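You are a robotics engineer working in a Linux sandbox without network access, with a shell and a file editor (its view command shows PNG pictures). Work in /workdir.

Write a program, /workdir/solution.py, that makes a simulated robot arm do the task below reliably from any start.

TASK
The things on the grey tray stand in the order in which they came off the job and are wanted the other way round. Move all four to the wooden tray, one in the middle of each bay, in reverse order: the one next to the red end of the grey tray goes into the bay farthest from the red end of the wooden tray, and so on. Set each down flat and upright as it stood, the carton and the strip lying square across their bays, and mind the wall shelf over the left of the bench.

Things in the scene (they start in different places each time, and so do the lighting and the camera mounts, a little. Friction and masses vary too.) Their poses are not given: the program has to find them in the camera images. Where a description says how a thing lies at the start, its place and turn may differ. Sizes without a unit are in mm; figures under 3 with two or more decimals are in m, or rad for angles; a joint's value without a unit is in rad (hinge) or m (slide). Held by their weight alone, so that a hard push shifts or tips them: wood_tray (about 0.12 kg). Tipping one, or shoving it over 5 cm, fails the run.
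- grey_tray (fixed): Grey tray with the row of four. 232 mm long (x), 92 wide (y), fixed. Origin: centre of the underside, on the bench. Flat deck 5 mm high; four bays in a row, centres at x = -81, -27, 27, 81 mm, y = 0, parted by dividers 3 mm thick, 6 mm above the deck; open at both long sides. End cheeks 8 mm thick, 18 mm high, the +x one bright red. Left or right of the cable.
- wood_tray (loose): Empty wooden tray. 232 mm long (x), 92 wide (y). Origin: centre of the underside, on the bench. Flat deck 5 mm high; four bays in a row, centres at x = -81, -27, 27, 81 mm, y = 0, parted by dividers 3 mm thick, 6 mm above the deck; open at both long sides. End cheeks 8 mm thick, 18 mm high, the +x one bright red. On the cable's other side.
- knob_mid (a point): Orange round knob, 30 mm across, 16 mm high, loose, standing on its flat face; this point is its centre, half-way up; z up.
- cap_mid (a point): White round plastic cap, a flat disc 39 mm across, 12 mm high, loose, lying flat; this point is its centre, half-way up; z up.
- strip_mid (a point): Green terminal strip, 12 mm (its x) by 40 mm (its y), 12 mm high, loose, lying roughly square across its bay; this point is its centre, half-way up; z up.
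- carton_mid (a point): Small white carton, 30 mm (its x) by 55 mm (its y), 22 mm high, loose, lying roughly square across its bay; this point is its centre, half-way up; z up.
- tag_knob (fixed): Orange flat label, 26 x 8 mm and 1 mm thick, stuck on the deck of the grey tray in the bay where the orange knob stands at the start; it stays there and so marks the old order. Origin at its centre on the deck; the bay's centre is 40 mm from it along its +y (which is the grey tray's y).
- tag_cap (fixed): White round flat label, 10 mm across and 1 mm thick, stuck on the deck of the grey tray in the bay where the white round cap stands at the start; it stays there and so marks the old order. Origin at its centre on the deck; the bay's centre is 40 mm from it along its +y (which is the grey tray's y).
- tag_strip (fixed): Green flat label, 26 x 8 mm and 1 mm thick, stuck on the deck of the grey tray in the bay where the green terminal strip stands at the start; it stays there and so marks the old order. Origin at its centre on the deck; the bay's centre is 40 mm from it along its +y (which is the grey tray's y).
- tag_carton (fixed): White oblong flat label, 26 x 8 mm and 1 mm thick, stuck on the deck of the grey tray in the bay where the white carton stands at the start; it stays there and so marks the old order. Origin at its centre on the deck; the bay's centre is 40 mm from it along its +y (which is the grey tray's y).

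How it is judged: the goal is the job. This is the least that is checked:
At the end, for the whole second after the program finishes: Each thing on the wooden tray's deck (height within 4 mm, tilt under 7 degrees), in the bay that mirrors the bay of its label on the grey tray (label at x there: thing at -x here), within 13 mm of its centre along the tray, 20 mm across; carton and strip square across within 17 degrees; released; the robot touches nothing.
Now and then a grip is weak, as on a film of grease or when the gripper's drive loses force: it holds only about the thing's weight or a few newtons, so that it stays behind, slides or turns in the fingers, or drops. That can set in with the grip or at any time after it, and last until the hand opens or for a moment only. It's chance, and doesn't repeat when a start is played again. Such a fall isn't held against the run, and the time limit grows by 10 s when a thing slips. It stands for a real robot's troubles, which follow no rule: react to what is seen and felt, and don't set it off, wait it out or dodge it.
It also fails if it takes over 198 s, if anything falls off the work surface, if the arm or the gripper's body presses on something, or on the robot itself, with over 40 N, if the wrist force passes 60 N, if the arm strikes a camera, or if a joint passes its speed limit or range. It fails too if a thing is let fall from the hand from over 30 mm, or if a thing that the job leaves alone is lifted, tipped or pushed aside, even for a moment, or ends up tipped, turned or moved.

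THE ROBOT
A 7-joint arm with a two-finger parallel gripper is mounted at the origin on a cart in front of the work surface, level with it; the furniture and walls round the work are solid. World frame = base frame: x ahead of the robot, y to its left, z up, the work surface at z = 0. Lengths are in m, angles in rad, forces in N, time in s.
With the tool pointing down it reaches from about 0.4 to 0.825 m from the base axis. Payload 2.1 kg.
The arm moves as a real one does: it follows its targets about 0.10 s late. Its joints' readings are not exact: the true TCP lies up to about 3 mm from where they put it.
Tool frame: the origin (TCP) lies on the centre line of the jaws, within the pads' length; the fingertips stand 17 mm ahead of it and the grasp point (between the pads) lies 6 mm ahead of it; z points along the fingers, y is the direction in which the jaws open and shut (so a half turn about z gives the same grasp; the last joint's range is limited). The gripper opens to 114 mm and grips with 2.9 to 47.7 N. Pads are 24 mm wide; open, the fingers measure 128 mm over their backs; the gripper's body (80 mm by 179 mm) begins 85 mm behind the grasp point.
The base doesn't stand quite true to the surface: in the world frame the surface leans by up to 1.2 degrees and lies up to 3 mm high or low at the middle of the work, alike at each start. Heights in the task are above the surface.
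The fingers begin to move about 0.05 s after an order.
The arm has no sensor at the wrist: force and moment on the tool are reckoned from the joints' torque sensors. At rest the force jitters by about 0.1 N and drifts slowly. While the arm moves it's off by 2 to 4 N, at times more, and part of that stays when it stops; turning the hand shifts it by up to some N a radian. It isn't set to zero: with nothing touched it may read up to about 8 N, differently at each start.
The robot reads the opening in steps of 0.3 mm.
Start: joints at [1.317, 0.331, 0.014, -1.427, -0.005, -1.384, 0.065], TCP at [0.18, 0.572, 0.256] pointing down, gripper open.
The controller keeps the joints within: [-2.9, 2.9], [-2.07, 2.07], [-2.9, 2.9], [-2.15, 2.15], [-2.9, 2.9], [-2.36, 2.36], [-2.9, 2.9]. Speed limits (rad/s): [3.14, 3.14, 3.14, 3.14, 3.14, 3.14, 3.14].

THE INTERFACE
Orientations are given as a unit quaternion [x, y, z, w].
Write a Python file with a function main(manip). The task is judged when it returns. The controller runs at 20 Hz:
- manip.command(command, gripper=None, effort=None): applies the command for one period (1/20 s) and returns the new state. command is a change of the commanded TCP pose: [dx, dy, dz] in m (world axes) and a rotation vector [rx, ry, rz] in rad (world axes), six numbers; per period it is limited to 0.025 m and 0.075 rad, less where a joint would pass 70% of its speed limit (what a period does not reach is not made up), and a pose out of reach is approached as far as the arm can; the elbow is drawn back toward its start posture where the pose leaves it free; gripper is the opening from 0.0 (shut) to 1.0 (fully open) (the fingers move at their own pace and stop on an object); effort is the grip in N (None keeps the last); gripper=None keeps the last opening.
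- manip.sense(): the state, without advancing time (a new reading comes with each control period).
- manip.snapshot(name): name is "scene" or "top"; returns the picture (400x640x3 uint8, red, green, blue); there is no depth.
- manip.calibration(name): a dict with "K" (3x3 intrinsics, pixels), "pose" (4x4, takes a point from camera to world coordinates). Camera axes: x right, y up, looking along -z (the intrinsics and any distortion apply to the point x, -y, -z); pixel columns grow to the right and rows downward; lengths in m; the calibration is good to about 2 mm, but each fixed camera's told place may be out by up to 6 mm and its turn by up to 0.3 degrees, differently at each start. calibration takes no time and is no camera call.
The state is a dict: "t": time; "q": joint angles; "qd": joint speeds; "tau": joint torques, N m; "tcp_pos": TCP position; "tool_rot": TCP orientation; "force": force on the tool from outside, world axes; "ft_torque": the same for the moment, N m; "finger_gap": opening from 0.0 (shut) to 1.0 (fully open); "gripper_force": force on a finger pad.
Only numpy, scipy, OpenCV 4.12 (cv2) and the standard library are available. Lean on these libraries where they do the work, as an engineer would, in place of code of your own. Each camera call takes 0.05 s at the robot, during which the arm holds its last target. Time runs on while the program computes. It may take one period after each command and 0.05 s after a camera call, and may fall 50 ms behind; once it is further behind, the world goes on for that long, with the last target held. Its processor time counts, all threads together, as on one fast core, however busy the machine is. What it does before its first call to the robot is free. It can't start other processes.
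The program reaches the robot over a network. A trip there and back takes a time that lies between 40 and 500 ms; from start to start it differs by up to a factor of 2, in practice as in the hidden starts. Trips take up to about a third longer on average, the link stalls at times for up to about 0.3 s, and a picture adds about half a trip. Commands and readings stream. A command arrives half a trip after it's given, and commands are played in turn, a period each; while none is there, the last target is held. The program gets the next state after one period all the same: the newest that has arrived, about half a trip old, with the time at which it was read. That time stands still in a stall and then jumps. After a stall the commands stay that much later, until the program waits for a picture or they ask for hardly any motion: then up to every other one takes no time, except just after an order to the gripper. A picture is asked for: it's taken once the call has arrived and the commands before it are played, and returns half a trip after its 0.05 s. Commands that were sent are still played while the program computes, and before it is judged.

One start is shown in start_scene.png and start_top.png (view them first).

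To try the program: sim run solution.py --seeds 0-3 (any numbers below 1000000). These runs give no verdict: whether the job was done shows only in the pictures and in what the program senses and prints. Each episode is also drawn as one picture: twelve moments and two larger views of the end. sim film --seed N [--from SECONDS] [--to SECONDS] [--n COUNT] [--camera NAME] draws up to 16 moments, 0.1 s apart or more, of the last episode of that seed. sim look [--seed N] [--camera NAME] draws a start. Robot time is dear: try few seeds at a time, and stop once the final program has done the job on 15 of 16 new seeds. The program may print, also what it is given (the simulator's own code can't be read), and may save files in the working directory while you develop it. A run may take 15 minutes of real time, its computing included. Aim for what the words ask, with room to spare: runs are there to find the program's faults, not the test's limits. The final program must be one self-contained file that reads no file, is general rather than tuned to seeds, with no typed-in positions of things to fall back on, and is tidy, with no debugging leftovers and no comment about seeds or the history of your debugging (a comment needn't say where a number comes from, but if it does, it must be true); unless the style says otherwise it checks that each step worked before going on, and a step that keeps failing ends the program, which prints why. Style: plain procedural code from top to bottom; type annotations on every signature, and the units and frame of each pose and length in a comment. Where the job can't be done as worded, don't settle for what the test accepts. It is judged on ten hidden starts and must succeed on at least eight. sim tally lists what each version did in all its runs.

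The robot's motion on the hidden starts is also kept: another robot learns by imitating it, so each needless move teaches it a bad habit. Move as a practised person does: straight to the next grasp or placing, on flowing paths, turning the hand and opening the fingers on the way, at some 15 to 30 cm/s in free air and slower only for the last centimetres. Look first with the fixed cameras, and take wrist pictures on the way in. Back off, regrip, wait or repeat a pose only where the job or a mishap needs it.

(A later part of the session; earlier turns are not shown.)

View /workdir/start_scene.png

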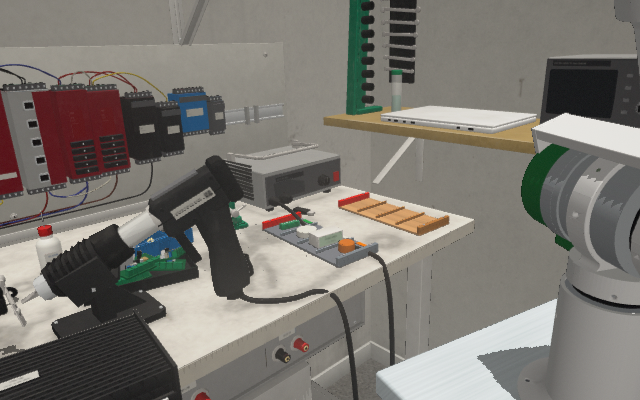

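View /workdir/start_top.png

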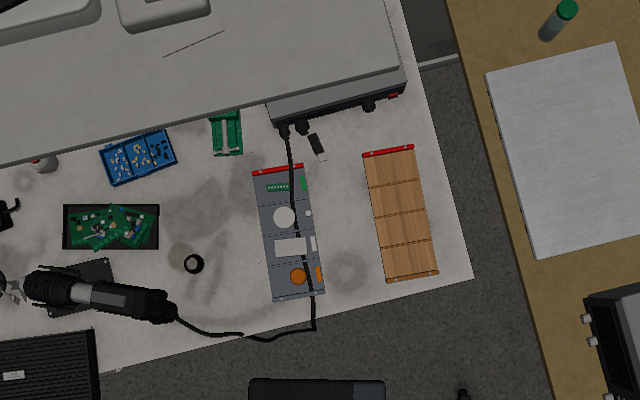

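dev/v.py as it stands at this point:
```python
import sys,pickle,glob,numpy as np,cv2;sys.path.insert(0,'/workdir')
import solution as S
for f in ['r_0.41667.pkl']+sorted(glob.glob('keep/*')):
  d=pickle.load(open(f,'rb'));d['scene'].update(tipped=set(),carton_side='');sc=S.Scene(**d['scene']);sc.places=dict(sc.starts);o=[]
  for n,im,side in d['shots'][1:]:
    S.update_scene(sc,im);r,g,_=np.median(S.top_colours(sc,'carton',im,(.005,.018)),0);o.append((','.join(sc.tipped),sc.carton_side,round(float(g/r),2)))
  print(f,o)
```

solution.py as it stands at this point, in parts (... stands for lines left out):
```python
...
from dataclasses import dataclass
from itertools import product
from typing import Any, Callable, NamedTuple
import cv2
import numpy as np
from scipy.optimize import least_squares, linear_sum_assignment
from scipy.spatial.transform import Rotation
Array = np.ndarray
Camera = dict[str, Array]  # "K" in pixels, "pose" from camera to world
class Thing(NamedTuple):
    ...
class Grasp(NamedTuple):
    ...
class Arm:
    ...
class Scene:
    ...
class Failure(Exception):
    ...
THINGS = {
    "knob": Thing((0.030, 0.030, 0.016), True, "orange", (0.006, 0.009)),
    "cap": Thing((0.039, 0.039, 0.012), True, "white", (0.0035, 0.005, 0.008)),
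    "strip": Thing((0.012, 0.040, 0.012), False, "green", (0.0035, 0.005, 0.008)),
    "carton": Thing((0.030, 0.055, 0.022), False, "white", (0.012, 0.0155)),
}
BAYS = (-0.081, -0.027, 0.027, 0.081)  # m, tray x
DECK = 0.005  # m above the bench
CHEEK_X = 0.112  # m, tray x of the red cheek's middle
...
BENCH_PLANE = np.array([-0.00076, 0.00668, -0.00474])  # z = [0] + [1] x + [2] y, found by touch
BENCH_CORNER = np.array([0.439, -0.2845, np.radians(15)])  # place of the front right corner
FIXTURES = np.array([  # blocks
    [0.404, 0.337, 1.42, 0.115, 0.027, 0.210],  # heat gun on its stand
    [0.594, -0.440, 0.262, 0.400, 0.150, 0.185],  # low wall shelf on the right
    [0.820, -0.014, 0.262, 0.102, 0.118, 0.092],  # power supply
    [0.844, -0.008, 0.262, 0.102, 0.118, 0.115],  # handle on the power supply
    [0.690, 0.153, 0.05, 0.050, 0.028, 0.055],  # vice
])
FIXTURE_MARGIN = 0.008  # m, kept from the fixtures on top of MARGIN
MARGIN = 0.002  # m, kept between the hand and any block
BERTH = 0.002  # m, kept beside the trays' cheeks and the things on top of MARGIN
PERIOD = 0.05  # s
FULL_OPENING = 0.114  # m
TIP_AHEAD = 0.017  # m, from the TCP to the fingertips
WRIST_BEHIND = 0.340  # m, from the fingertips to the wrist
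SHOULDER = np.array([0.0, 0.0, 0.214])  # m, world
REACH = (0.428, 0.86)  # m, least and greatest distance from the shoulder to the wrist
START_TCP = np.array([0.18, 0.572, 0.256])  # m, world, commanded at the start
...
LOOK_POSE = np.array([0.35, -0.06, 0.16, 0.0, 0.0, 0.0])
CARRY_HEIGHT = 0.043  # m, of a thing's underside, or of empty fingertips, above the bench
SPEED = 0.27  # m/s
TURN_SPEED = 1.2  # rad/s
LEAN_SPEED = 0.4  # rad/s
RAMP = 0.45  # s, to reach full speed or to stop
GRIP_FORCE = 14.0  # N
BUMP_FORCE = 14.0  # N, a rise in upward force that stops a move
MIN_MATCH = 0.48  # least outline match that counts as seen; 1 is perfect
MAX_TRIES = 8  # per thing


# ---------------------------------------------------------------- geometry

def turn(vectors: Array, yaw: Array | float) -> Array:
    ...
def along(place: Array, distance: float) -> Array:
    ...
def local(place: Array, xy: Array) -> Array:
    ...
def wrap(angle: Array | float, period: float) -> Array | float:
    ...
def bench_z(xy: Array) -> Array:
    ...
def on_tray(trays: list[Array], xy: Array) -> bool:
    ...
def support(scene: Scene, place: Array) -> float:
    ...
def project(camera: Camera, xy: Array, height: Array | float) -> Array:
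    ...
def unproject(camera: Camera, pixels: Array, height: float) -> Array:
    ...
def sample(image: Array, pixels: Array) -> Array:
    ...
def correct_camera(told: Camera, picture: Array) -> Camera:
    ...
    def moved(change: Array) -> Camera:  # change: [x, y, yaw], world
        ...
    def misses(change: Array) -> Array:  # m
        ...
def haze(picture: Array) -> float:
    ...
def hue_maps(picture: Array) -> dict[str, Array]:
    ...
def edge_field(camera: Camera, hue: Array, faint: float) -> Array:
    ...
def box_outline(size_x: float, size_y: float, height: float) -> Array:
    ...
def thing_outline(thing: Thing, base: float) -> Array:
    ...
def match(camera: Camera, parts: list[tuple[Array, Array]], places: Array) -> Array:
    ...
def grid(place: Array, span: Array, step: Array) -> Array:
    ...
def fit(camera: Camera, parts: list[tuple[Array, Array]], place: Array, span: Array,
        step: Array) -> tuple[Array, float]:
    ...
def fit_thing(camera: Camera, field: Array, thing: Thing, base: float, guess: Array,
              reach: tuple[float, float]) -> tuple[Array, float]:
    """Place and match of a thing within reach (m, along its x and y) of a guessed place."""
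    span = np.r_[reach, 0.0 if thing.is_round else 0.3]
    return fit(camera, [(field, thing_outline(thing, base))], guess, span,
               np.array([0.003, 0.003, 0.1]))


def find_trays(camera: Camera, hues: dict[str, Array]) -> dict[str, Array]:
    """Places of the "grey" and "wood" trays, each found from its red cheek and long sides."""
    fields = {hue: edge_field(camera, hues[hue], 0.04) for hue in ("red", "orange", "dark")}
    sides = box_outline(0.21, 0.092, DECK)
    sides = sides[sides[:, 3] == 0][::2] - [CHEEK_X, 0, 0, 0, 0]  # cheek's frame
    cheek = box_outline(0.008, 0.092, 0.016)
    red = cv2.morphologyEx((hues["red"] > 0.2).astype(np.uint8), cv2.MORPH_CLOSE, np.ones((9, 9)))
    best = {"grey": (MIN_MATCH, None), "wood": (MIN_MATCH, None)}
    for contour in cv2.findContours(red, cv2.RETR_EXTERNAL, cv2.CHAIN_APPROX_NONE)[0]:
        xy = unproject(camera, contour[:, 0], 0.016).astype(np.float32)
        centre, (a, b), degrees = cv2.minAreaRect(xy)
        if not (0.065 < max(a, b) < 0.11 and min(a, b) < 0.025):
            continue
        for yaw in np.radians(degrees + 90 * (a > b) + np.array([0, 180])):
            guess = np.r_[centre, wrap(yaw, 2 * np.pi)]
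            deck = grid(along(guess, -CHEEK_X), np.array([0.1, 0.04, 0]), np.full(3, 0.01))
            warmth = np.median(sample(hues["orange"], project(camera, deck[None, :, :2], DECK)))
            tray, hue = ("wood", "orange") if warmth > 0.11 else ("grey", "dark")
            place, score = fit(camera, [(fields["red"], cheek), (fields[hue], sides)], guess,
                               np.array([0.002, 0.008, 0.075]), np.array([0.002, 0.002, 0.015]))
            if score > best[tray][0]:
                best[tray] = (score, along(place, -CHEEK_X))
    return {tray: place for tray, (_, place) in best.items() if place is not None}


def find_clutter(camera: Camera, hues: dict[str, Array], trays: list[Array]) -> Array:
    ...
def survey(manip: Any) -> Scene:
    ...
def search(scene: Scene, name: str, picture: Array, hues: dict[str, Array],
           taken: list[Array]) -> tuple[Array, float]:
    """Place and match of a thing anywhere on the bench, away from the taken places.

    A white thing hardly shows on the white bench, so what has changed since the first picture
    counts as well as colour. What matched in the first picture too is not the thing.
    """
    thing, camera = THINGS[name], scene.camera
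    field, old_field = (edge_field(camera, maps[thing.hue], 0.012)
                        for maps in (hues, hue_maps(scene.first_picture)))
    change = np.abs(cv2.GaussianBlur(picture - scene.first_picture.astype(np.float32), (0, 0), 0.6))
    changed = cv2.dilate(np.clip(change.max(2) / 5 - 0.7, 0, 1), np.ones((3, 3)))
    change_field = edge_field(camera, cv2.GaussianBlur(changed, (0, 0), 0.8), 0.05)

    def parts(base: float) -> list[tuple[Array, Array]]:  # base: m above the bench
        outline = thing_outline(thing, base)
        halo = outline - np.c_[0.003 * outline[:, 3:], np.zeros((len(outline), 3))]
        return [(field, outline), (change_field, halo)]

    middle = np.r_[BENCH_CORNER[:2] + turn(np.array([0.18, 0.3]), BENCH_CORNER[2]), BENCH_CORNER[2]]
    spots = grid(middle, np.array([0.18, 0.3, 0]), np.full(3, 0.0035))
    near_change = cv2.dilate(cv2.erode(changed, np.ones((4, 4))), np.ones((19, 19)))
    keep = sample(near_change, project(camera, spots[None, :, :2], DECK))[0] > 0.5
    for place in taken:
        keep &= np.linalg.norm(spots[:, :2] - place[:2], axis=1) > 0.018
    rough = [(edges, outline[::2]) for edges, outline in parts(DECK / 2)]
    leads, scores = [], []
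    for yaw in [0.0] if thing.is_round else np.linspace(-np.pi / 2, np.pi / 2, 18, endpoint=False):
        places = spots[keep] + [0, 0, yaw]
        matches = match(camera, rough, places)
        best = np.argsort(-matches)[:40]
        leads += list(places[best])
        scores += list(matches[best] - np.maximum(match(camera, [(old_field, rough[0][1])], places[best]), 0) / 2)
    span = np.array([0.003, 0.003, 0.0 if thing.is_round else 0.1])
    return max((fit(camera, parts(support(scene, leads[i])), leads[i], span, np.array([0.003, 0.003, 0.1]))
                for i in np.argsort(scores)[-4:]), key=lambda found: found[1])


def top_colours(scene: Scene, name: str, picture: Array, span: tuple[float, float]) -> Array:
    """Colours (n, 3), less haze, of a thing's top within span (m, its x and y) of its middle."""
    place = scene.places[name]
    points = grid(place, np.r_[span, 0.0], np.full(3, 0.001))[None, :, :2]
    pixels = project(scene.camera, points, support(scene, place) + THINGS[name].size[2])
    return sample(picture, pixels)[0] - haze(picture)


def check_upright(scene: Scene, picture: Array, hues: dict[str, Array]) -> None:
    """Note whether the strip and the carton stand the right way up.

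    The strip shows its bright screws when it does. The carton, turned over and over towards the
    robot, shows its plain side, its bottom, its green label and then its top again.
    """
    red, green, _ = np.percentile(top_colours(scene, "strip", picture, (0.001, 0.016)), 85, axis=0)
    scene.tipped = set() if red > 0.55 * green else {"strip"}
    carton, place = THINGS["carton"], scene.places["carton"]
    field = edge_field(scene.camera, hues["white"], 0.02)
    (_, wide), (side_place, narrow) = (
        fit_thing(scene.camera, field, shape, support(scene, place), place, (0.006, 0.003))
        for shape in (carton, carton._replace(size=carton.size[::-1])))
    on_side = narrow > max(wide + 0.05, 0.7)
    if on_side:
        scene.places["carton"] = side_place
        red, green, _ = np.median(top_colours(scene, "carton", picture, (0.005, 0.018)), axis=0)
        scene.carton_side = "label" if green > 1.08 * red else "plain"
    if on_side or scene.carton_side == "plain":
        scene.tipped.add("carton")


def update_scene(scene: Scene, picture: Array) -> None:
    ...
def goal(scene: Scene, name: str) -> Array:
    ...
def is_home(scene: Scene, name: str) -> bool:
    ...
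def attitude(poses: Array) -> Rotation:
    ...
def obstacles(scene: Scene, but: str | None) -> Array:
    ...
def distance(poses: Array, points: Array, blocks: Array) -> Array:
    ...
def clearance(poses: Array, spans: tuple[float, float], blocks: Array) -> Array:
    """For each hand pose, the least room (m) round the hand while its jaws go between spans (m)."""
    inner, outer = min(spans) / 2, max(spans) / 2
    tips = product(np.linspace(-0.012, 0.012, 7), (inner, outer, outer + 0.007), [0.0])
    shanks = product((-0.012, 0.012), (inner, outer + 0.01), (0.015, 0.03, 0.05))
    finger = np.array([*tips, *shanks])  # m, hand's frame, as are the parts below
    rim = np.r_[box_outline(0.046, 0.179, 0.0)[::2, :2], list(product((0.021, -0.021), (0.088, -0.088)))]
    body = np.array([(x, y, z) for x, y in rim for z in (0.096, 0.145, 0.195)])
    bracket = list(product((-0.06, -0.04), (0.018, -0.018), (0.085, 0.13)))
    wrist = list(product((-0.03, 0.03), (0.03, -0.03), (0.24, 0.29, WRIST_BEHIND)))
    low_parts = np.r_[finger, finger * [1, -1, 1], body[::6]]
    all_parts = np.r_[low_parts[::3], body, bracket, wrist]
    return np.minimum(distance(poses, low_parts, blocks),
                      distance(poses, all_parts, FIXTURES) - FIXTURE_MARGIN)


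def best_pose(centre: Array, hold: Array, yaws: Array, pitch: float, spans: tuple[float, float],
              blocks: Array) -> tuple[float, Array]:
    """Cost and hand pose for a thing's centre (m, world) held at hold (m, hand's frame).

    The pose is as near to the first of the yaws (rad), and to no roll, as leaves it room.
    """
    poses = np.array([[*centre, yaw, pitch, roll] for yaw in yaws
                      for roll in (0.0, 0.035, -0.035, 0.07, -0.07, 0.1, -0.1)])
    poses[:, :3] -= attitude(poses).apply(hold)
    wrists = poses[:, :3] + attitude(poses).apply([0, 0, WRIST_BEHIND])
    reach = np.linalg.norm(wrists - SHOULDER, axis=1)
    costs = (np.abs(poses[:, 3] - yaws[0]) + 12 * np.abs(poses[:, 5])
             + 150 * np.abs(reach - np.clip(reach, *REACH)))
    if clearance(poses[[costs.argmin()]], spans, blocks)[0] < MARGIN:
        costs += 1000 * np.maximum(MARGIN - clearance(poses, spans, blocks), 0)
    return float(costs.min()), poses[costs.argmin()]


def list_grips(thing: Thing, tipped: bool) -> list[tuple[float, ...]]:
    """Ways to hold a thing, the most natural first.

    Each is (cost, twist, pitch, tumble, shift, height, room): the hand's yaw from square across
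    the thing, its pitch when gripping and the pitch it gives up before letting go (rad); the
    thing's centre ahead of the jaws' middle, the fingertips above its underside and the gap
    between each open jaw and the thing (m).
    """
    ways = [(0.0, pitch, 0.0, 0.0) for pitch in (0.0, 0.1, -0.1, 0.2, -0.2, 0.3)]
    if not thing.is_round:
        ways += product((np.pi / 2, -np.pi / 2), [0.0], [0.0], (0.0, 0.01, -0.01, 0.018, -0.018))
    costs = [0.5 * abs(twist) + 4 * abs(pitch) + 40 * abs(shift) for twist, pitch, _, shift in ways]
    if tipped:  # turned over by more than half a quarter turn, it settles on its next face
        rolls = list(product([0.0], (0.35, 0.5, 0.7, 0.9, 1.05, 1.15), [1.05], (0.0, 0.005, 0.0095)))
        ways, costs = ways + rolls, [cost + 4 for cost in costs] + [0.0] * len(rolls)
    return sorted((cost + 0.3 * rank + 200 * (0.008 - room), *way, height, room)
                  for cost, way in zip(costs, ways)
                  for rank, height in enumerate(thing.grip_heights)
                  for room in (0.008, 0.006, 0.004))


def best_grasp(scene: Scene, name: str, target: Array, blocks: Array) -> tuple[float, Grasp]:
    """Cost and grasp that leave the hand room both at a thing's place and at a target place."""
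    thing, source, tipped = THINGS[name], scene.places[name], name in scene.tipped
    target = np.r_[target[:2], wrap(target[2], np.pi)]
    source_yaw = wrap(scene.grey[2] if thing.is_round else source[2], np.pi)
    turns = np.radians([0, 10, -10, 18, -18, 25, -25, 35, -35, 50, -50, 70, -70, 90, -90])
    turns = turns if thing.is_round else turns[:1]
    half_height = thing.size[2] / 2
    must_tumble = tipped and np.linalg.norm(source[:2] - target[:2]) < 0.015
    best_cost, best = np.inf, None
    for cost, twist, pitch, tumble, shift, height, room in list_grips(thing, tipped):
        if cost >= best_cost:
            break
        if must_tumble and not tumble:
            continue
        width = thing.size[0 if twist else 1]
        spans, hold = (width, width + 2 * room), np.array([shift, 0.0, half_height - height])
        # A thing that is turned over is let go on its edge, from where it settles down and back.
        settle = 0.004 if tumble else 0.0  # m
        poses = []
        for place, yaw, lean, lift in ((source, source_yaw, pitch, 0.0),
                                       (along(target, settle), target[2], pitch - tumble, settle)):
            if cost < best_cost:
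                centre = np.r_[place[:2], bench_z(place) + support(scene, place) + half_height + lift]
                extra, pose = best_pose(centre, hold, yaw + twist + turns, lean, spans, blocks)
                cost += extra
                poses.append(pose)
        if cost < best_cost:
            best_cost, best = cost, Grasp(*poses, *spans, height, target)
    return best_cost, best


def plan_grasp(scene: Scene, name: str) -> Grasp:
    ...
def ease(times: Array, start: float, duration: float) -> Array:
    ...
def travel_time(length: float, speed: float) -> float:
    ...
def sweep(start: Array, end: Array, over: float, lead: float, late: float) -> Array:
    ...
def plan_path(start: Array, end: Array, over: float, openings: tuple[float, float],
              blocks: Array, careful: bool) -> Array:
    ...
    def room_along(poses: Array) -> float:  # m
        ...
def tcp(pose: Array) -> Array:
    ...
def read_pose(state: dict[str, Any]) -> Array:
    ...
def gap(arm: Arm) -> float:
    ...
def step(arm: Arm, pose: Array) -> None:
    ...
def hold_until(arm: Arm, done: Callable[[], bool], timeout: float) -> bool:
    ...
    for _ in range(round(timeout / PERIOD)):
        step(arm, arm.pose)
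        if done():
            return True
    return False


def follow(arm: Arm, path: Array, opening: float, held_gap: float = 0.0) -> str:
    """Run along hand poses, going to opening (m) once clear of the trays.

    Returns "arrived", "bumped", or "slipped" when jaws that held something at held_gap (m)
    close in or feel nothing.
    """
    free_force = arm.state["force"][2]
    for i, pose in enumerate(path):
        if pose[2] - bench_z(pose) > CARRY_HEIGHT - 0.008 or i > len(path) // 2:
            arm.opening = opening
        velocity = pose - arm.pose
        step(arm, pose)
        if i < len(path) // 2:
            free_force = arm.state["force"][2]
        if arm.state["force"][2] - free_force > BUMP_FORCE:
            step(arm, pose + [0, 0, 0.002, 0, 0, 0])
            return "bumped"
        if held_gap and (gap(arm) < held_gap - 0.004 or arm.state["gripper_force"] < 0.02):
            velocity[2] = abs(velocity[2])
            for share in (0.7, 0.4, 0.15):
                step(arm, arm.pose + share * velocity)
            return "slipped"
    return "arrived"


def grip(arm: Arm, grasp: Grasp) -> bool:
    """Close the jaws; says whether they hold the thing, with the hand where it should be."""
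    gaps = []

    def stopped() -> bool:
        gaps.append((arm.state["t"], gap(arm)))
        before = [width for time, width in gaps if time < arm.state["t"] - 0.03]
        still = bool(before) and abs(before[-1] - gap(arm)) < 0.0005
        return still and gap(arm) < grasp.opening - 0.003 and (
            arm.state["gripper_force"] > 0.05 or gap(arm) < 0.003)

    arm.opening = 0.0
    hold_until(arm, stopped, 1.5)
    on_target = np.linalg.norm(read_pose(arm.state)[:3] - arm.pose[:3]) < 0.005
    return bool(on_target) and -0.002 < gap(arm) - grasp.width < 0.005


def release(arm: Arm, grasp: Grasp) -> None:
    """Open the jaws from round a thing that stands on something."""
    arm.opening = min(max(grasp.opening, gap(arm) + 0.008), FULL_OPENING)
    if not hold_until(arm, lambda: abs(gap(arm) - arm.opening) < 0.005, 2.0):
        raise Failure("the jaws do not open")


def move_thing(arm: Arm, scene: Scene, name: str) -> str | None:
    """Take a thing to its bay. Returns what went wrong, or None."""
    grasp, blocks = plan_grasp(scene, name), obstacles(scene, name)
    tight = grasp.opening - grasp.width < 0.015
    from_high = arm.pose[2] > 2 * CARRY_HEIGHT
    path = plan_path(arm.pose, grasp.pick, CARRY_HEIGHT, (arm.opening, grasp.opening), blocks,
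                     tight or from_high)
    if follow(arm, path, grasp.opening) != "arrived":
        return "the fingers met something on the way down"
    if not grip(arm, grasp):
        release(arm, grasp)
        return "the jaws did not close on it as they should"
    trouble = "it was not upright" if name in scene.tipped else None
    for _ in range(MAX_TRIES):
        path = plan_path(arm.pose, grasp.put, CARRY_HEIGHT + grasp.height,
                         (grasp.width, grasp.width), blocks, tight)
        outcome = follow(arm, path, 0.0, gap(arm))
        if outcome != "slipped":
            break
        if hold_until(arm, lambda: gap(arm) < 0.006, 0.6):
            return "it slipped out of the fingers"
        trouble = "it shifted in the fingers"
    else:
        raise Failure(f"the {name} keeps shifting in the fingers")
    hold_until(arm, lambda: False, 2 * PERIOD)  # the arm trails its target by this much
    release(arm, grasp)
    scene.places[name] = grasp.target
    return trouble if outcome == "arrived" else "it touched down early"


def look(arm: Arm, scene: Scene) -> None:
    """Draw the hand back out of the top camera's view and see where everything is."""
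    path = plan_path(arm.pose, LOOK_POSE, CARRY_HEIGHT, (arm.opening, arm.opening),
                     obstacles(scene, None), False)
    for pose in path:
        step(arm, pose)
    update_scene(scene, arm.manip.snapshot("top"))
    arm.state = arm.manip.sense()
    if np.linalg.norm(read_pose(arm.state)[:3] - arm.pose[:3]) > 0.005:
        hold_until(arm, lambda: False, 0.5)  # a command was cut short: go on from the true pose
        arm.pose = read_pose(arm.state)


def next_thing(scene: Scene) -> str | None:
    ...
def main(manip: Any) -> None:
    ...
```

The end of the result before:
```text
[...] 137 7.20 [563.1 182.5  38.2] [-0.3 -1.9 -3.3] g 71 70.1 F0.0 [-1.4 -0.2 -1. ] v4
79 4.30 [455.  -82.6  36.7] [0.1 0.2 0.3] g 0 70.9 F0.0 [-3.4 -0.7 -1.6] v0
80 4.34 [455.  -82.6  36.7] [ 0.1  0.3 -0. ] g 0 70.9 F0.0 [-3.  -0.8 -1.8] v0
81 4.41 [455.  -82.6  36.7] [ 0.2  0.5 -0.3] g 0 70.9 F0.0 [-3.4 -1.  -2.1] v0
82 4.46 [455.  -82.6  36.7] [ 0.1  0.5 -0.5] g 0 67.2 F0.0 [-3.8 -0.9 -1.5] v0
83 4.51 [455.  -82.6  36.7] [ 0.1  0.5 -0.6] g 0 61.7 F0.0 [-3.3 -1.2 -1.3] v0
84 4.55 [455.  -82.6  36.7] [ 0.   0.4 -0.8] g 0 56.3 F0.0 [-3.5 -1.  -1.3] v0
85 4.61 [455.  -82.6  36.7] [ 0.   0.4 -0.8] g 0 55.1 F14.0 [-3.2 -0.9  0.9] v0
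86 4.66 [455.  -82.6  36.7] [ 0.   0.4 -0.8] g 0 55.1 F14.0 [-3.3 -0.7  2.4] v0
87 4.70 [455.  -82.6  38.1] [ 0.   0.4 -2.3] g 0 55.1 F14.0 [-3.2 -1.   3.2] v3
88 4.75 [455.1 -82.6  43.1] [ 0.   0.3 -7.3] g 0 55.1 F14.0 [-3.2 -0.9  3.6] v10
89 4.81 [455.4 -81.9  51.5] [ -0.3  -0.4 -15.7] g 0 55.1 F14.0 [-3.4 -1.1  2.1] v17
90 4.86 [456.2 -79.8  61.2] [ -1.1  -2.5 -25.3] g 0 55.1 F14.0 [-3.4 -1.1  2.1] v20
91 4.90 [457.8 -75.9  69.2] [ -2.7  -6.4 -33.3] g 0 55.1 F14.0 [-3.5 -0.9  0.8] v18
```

```bash
cd /workdir; python3 - <<'E'
s=open('solution.py').read()
def rep(a,b):
    global s
    assert s.count(a)==1,a
    s=s.replace(a,b)
def between(a,b,new):
    global s
    i=s.index(a);j=s.index(b);s=s[:i]+new+s[j:]
between("def top_colours(","def check_upright(",'''def redness(scene: Scene, name: str, place: Array, picture: Array, percentile: float) -> float:
    """Red over green, at a percentile of brightness, along the middle of a thing's top."""
    points = grid(place, np.array([0.001, 0.016, 0.0]), np.full(3, 0.001))[None, :, :2]
    pixels = project(scene.camera, points, support(scene, place) + THINGS[name].size[2])
    red, green, _ = np.percentile(sample(picture, pixels)[0], percentile, axis=0) - haze(picture)
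    return float(red / max(green, 1.0))


''')
rep('''    red, green, _ = np.percentile(top_colours(scene, "strip", picture, (0.001, 0.016)), 85, axis=0)
    scene.tipped = set() if red > 0.55 * green else {"strip"}
''','''    screws_up = redness(scene, "strip", scene.places["strip"], picture, 85) > 0.55
    scene.tipped = set() if screws_up else {"strip"}
''')
rep('''        red, green, _ = np.median(top_colours(scene, "carton", picture, (0.005, 0.018)), axis=0)
        scene.carton_side = "label" if green > 1.08 * red else "plain"
''','''        white = redness(scene, "carton", scene.starts["carton"], scene.first_picture, 50)
        is_green = redness(scene, "carton", side_place, picture, 50) < 0.94 * white
        scene.carton_side = "label" if is_green else "plain"
''')
rep('''    return sorted((cost + 0.3 * rank + 200 * (0.008 - room), *way, height, room)''','''    return sorted((cost + 0.3 * rank + room_cost, *way, height, room)''')
rep("for room in (0.008, 0.006, 0.004))","for room, room_cost in ((0.01, 0.0), (0.008, 0.05), (0.006, 0.45), (0.004, 0.85)))")
rep("hold_until(arm, stopped, 1.5)","hold_until(arm, stopped, 2.5)")
rep("< 0.005, 2.0)","< 0.005, 2.5)")
between("    middle = np.r_[BENCH_CORNER","def redness(",'''    half = np.array([0.18, 0.3, 0.0])  # m, corner's frame: half the part of the bench searched
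    middle = np.r_[BENCH_CORNER[:2] + turn(half, BENCH_CORNER[2]), BENCH_CORNER[2]]  # place
    spots = grid(middle, half, np.full(3, 0.0035))
    near_change = cv2.dilate(cv2.erode(changed, np.ones((4, 4))), np.ones((19, 19)))
    keep = sample(near_change, project(camera, spots[None, :, :2], DECK))[0] > 0.5
    for place in taken:
        keep &= np.linalg.norm(spots[:, :2] - place[:2], axis=1) > 0.018
    if not keep.any():
        return middle, 0.0
    rough = [(edges, outline[::2]) for edges, outline in parts(DECK / 2)]
    leads, scores = [], []
    for yaw in [0.0] if thing.is_round else np.radians(np.arange(-90, 90, 10)):
        places = spots[keep] + [0, 0, yaw]
        matches = match(camera, rough, places)
        best = np.argsort(-matches)[:40]
        old_matches = match(camera, [(old_field, rough[0][1])], places[best])
        leads += list(places[best])
        scores += list(matches[best] - np.maximum(old_matches, 0) / 2)
    span = FIT_STEP * [1, 1, not thing.is_round]
    return max((fit(camera, parts(support(scene, leads[i])), leads[i], span, FIT_STEP)
                for i in np.argsort(scores)[-4:]), key=lambda found: found[1])


''')
rep('''guess, span,
               np.array([0.003, 0.003, 0.1]))''','''guess, span, FIT_STEP)''')
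rep("MIN_MATCH = 0.48","FIT_STEP = np.array([0.003, 0.003, 0.1])  # [m, m, rad], the coarsest step in fitting a thing\nMIN_MATCH = 0.48")
rep('''    rim = np.r_[box_outline(0.046, 0.179, 0.0)[::2, :2], list(product((0.021, -0.021), (0.088, -0.088)))]
''','''    rim = [*box_outline(0.046, 0.179, 0.0)[::2, :2], *product((0.021, -0.021), (0.088, -0.088))]
''')
rep('''    red = cv2.morphologyEx(''','''    red = cv2.morphologyEx(''')
rep('''def follow(''','''def hold(arm: Arm, duration: float) -> None:
    """Keep still for duration, s."""
    for _ in range(round(duration / PERIOD)):
        step(arm, arm.pose)


def follow(''')
rep("hold_until(arm, lambda: False, 2 * PERIOD)","hold(arm, 0.1)");rep("hold_until(arm, lambda: False, 0.5)","hold(arm, 0.5)")
s=s.replace("hold: Array","held_at: Array").replace("held at hold (m, hand's frame)","that is held_at (m, hand's frame)").replace(".apply(hold)",".apply(held_at)").replace("spans, hold = ","spans, held_at = ").replace("centre, hold, yaw","centre, held_at, yaw")
rep("    gaps = []\n","    gaps = []  # (s, m) of each reading\n")
rep('''                centre = np.r_[place[:2], bench_z(place) + support(scene, place) + half_height + lift]
                extra, pose = best_pose(centre,''','''                z = bench_z(place) + support(scene, place) + half_height + lift  # m, world
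                centre = np.r_[place[:2], z]
                extra, pose = best_pose(centre,''')
open('solution.py','w').write(s)
E
awk 'length>102{print FILENAME": "FNR": "length}' solution.py; sed -n 1,110p solution.py; sed -n '/^# ---.* motion/,$p' solution.py; cd dev; sed -i "s/r,g,_=np.median.*o.append/o.append/; s/,round(float(g\/r),2)//" v.py; python3 v.py; python3 off.py > o.txt; grep -B1 -E "^  |FAIL" o.txt| grep -v '^--'
```

```text
solution.py: 465: 103
solution.py: 469: 107
"""Move four things from the grey tray to the wooden tray, in reverse order.

Lengths are in m, angles in rad, forces in N, times in s. "World" is the robot's base frame.
  place:     [x, y, yaw] of a tray or a thing, world.
  hand pose: [x, y, z, yaw, pitch, roll] of the point between the fingertips, world. With
             pitch = roll = 0 the fingers point down and the jaws close square to the yaw;
             pitch leans the hand about the jaws' closing direction.
  block:     [x, y, yaw, half length, half width, top] of an upright obstacle, world, its top
             measured from the bench.
  outline:   rows of [x, y, height, nx, ny], edge points in a tray's or thing's own frame with
             their inward normals.
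"""
from dataclasses import dataclass
from itertools import product
from typing import Any, Callable, NamedTuple

import cv2
import numpy as np
from scipy.optimize import least_squares, linear_sum_assignment
from scipy.spatial.transform import Rotation

Array = np.ndarray
Camera = dict[str, Array]  # "K" in pixels, "pose" from camera to world


class Thing(NamedTuple):
    size: tuple[float, float, float]  # m, own x, y, z
    is_round: bool
    hue: str
    grip_heights: tuple[float, ...]  # m, fingertips above its underside, the best first


class Grasp(NamedTuple):
    pick: Array  # hand pose
    put: Array  # hand pose
    width: float  # m, of the thing between the jaws
    opening: float  # m, of the jaws before gripping and after letting go
    height: float  # m, fingertips above the thing's underside
    target: Array  # place where the thing is put


@dataclass
class Arm:
    manip: Any
    pose: Array  # commanded hand pose
    opening: float  # m, commanded
    state: dict[str, Any]  # newest reading


@dataclass
class Scene:
    camera: Camera  # top camera, corrected
    first_picture: Array
    clutter: Array  # blocks
    grey: Array  # place
    wood: Array  # place
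    starts: dict[str, Array]  # place of each thing in the first picture
    places: dict[str, Array]  # place of each thing now
    bays: dict[str, int]  # bay of the wooden tray that each thing goes into
    tipped: set[str]  # things that a fall has left not upright
    carton_side: str  # the narrow side of the carton that was last seen facing up, if any


class Failure(Exception):
    """The job cannot go on; the message says why."""


THINGS = {
    "knob": Thing((0.030, 0.030, 0.016), True, "orange", (0.006, 0.009)),
    "cap": Thing((0.039, 0.039, 0.012), True, "white", (0.0035, 0.005, 0.008)),
    "strip": Thing((0.012, 0.040, 0.012), False, "green", (0.0035, 0.005, 0.008)),
    "carton": Thing((0.030, 0.055, 0.022), False, "white", (0.012, 0.0155)),
}
BAYS = (-0.081, -0.027, 0.027, 0.081)  # m, tray x
DECK = 0.005  # m above the bench
CHEEK_X = 0.112  # m, tray x of the red cheek's middle

# The fixed furniture of the cell, world.
BENCH_PLANE = np.array([-0.00076, 0.00668, -0.00474])  # z = [0] + [1] x + [2] y, found by touch
BENCH_CORNER = np.array([0.439, -0.2845, np.radians(15)])  # place of the front right corner
FIXTURES = np.array([  # blocks
    [0.404, 0.337, 1.42, 0.115, 0.027, 0.210],  # heat gun on its stand
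    [0.594, -0.440, 0.262, 0.400, 0.150, 0.185],  # low wall shelf on the right
    [0.820, -0.014, 0.262, 0.102, 0.118, 0.092],  # power supply
    [0.844, -0.008, 0.262, 0.102, 0.118, 0.115],  # handle on the power supply
    [0.690, 0.153, 0.05, 0.050, 0.028, 0.055],  # vice
])
FIXTURE_MARGIN = 0.008  # m, kept from the fixtures on top of MARGIN
MARGIN = 0.002  # m, kept between the hand and any block
BERTH = 0.002  # m, kept beside the trays' cheeks and the things on top of MARGIN

PERIOD = 0.05  # s
FULL_OPENING = 0.114  # m
TIP_AHEAD = 0.017  # m, from the TCP to the fingertips
WRIST_BEHIND = 0.340  # m, from the fingertips to the wrist
SHOULDER = np.array([0.0, 0.0, 0.214])  # m, world
REACH = (0.428, 0.86)  # m, least and greatest distance from the shoulder to the wrist
START_TCP = np.array([0.18, 0.572, 0.256])  # m, world, commanded at the start
# Hand pose clear of the top camera's view of the bench.
LOOK_POSE = np.array([0.35, -0.06, 0.16, 0.0, 0.0, 0.0])
CARRY_HEIGHT = 0.043  # m, of a thing's underside, or of empty fingertips, above the bench
SPEED = 0.27  # m/s
TURN_SPEED = 1.2  # rad/s
LEAN_SPEED = 0.4  # rad/s
RAMP = 0.45  # s, to reach full speed or to stop
GRIP_FORCE = 14.0  # N
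BUMP_FORCE = 14.0  # N, a rise in upward force that stops a move
FIT_STEP = np.array([0.003, 0.003, 0.1])  # [m, m, rad], the coarsest step in fitting a thing
MIN_MATCH = 0.48  # least outline match that counts as seen; 1 is perfect
MAX_TRIES = 8  # per thing
# ---------------------------------------------------------------- motion

def tcp(pose: Array) -> Array:
    """TCP position (m, world) of a hand pose."""
    return pose[:3] + attitude(pose).apply([0, 0, TIP_AHEAD])


def read_pose(state: dict[str, Any]) -> Array:
    """The hand pose that a reading tells of."""
    tool = Rotation.from_quat(state["tool_rot"])
    hand = tool * Rotation.from_euler("x", np.pi)
    return np.r_[state["tcp_pos"] + tool.apply([0, 0, TIP_AHEAD]), hand.as_euler("ZYX")]


def gap(arm: Arm) -> float:
    """The jaws' opening as read, m."""
    return arm.state["finger_gap"] * FULL_OPENING


def step(arm: Arm, pose: Array) -> None:
    """Command a hand pose and the arm's opening for one period."""
    rotation = (attitude(pose) * attitude(arm.pose).inv()).as_rotvec()
    arm.state = arm.manip.command(np.r_[tcp(pose) - tcp(arm.pose), rotation],
                                  gripper=arm.opening / FULL_OPENING, effort=GRIP_FORCE)
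    arm.pose = pose


def hold_until(arm: Arm, done: Callable[[], bool], timeout: float) -> bool:
    """Keep still until done, at most timeout (s); says whether it came about."""
    for _ in range(round(timeout / PERIOD)):
        step(arm, arm.pose)
        if done():
            return True
    return False


def hold(arm: Arm, duration: float) -> None:
    """Keep still for duration, s."""
    for _ in range(round(duration / PERIOD)):
        step(arm, arm.pose)


def follow(arm: Arm, path: Array, opening: float, held_gap: float = 0.0) -> str:
    """Run along hand poses, going to opening (m) once clear of the trays.

    Returns "arrived", "bumped", or "slipped" when jaws that held something at held_gap (m)
    close in or feel nothing.
    """
    free_force = arm.state["force"][2]
    for i, pose in enumerate(path):
        if pose[2] - bench_z(pose) > CARRY_HEIGHT - 0.008 or i > len(path) // 2:
            arm.opening = opening
        velocity = pose - arm.pose
        step(arm, pose)
        if i < len(path) // 2:
            free_force = arm.state["force"][2]
        if arm.state["force"][2] - free_force > BUMP_FORCE:
            step(arm, pose + [0, 0, 0.002, 0, 0, 0])
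            return "bumped"
        if held_gap and (gap(arm) < held_gap - 0.004 or arm.state["gripper_force"] < 0.02):
            velocity[2] = abs(velocity[2])
            for share in (0.7, 0.4, 0.15):
                step(arm, arm.pose + share * velocity)
            return "slipped"
    return "arrived"


def grip(arm: Arm, grasp: Grasp) -> bool:
    """Close the jaws; says whether they hold the thing, with the hand where it should be."""
    gaps = []  # (s, m) of each reading

    def stopped() -> bool:
        gaps.append((arm.state["t"], gap(arm)))
        before = [width for time, width in gaps if time < arm.state["t"] - 0.03]
        still = bool(before) and abs(before[-1] - gap(arm)) < 0.0005
        return still and gap(arm) < grasp.opening - 0.003 and (
            arm.state["gripper_force"] > 0.05 or gap(arm) < 0.003)

    arm.opening = 0.0
    hold_until(arm, stopped, 2.5)
    on_target = np.linalg.norm(read_pose(arm.state)[:3] - arm.pose[:3]) < 0.005
    return bool(on_target) and -0.002 < gap(arm) - grasp.width < 0.005


def release(arm: Arm, grasp: Grasp) -> None:
    """Open the jaws from round a thing that stands on something."""
    arm.opening = min(max(grasp.opening, gap(arm) + 0.008), FULL_OPENING)
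    if not hold_until(arm, lambda: abs(gap(arm) - arm.opening) < 0.005, 2.5):
        raise Failure("the jaws do not open")


def move_thing(arm: Arm, scene: Scene, name: str) -> str | None:
    """Take a thing to its bay. Returns what went wrong, or None."""
    grasp, blocks = plan_grasp(scene, name), obstacles(scene, name)
    tight = grasp.opening - grasp.width < 0.015
    from_high = arm.pose[2] > 2 * CARRY_HEIGHT
    path = plan_path(arm.pose, grasp.pick, CARRY_HEIGHT, (arm.opening, grasp.opening), blocks,
                     tight or from_high)
    if follow(arm, path, grasp.opening) != "arrived":
        return "the fingers met something on the way down"
    if not grip(arm, grasp):
        release(arm, grasp)
        return "the jaws did not close on it as they should"
    trouble = "it was not upright" if name in scene.tipped else None
    for _ in range(MAX_TRIES):
        path = plan_path(arm.pose, grasp.put, CARRY_HEIGHT + grasp.height,
                         (grasp.width, grasp.width), blocks, tight)
        outcome = follow(arm, path, 0.0, gap(arm))
        if outcome != "slipped":
            break
        if hold_until(arm, lambda: gap(arm) < 0.006, 0.6):
            return "it slipped out of the fingers"
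        trouble = "it shifted in the fingers"
    else:
        raise Failure(f"the {name} keeps shifting in the fingers")
    hold(arm, 0.1)  # the arm trails its target by this much
    release(arm, grasp)
    scene.places[name] = grasp.target
    return trouble if outcome == "arrived" else "it touched down early"


def look(arm: Arm, scene: Scene) -> None:
    """Draw the hand back out of the top camera's view and see where everything is."""
    path = plan_path(arm.pose, LOOK_POSE, CARRY_HEIGHT, (arm.opening, arm.opening),
                     obstacles(scene, None), False)
    for pose in path:
        step(arm, pose)
    update_scene(scene, arm.manip.snapshot("top"))
    arm.state = arm.manip.sense()
    if np.linalg.norm(read_pose(arm.state)[:3] - arm.pose[:3]) > 0.005:
        hold(arm, 0.5)  # a command was cut short: go on from the true pose
        arm.pose = read_pose(arm.state)


def next_thing(scene: Scene) -> str | None:
    """The next thing to move: along the row, but first any that lies in another's way."""
    waiting = sorted((name for name in THINGS if not is_home(scene, name)),
                     key=lambda name: -scene.bays[name])
    for name in waiting:
        others = [place[:2] for other, place in scene.places.items() if other != name]
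        if not np.any(np.all(np.abs(local(goal(scene, name), np.array(others))) < (0.04, 0.06), 1)):
            return name
    return waiting[0] if waiting else None


def main(manip: Any) -> None:
    """Reverse the row onto the wooden tray, then confirm it by sight."""
    state = manip.sense()
    start = np.r_[START_TCP - [0, 0, TIP_AHEAD], read_pose(state)[3], 0.0, 0.0]  # hand pose
    arm = Arm(manip, start, FULL_OPENING, state)
    tries = dict.fromkeys(THINGS, 0)
    try:
        scene = survey(manip)
        while (name := next_thing(scene)) is not None:
            tries[name] += 1
            if tries[name] > MAX_TRIES:
                raise Failure(f"the {name} is not in its bay after {MAX_TRIES} tries")
            trouble = move_thing(arm, scene, name)
            print(f"{arm.state['t']:.1f} s, {name}: {trouble or 'set down'}")
            if trouble or next_thing(scene) is None:
                look(arm, scene)
    except Failure as failure:
        print(f"Stopped: {failure}.")
        return
    for name, place in scene.places.items():
        x, y = 1000 * local(goal(scene, name), place[:2])  # mm, tray's frame
        print(f"{name}: seen in bay {scene.bays[name] + 1}, {x:+.1f} mm along, {y:+.1f} mm across")
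    print("Done: all four stand on the wooden tray in reverse order.")
r_0.41667.pkl [('carton', 'plain'), ('carton', 'plain'), ('carton', 'label'), ('', 'label')]
keep/r_0.41323.pkl [('', ''), ('', ''), ('', ''), ('', ''), ('', ''), ('', ''), ('', ''), ('', ''), ('', ''), ('', ''), ('', ''), ('', ''), ('', '')]
keep/r_0.41452.pkl [('', ''), ('', ''), ('', ''), ('', ''), ('', ''), ('', ''), ('', ''), ('', ''), ('', '')]
keep/r_0.41561.pkl [('strip', ''), ('strip', ''), ('strip', ''), ('strip', ''), ('', ''), ('', '')]
keep/r_0.42339.pkl [('', ''), ('', ''), ('', ''), ('', ''), ('', ''), ('', ''), ('', ''), ('', ''), ('', '')]
keep/r_0.44047.pkl [('', ''), ('', ''), ('', ''), ('', ''), ('', '')]
keep/r_0.44054.pkl [('strip', ''), ('strip', ''), ('strip', ''), ('', ''), ('', '')]
keep/r_0.44134.pkl [('', ''), ('', ''), ('', ''), ('', ''), ('', '')]
1 cpu 0.14 0.44 T 18.2+2.0 5 
      carton bay1 [94. 90.  0.  0.  0.] h12.0 room10 c[5.574 5.   ] p[5.574 5.805]
      strip bay0 [84. 90.  0. -2.  0.] h3.5 room6 c[2.496 3.322] p[2.496 2.505]
3 cpu 0.15 0.18 T 20.2+2.0 8 
      cap bay1 [ -0. -18.   6.   0.   0.] h3.5 room10 c[2.026 2.101] p[2.026 2.136]
      strip bay0 [86. 90.  0.  0.  0.] h3.5 room8 c[3.286 3.307] p[2.628 3.355]
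9 cpu 0.15 0.15 T 17.8+1.4 10 
      carton bay1 [-84. -90.   0.   0.   0.] h15.5 room10 c[3.277 9.264] p[3.277 9.313]
      cap bay0 [ 0. 18.  0.  0.  0.] h3.5 room10 c[3.205 2.308] p[3.205 2.84 ]
114 cpu 0.14 0.07 T 17.2+1.2 14 
      knob bay0 [0. 0. 6. 0. 0.] h6.0 room10 c[4.549 4.553] p[4.549 4.614]
121 cpu 0.14 0.10 T 15.5+1.5 4 
      cap bay3 [-0.  0.  0.  0. -2.] h3.5 room10 c[3.21  2.371] p[3.21  2.662]
123 cpu 0.19 0.20 T 14.8+1.4 9 
      strip bay1 [ 1.  0. 11.  0.  0.] h5.0 room10 c[2.356 2.355] p[2.356 2.413]
124 cpu 0.15 0.49 T 16.7+1.7 7 
      cap bay1 [  0. -10.   0.   0.   0.] h3.5 room10 c[3.206 3.237] p[3.206 3.288]
      strip bay0 [-86. -90.   0.   0.   0.] h3.5 room4 c[2.881 3.334] p[2.881 3.356]
138 cpu 0.15 0.06 T 15.7+1.4 1 
      cap bay3 [ -0. -18.   0.   0.   0.] h3.5 room10 c[3.201 2.308] p[3.201 2.401]
141 cpu 0.15 0.66 T 20.4+1.5 10 
      carton bay1 [89. 90.  0.  0.  0.] h12.0 room8 c[4.844 2.5  ] p[4.728 5.803]
      knob bay0 [-0. 35.  0.  0.  0.] h6.0 room4 c[4.262 0.257] p[2.5   1.223]
150 cpu 0.15 0.50 T 16.7+1.2 17 
      strip bay3 [-86. -90.   0.   0.   0.] h8.0 room10 c[1.803 2.   ] p[1.803 5.609]
158 cpu 0.14 0.13 T 18.2+1.6 1 
      carton bay0 [-93. -90.   0.   0.   0.] h15.5 room10 c[2.247 2.542] p[2.247 3.   ]
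```

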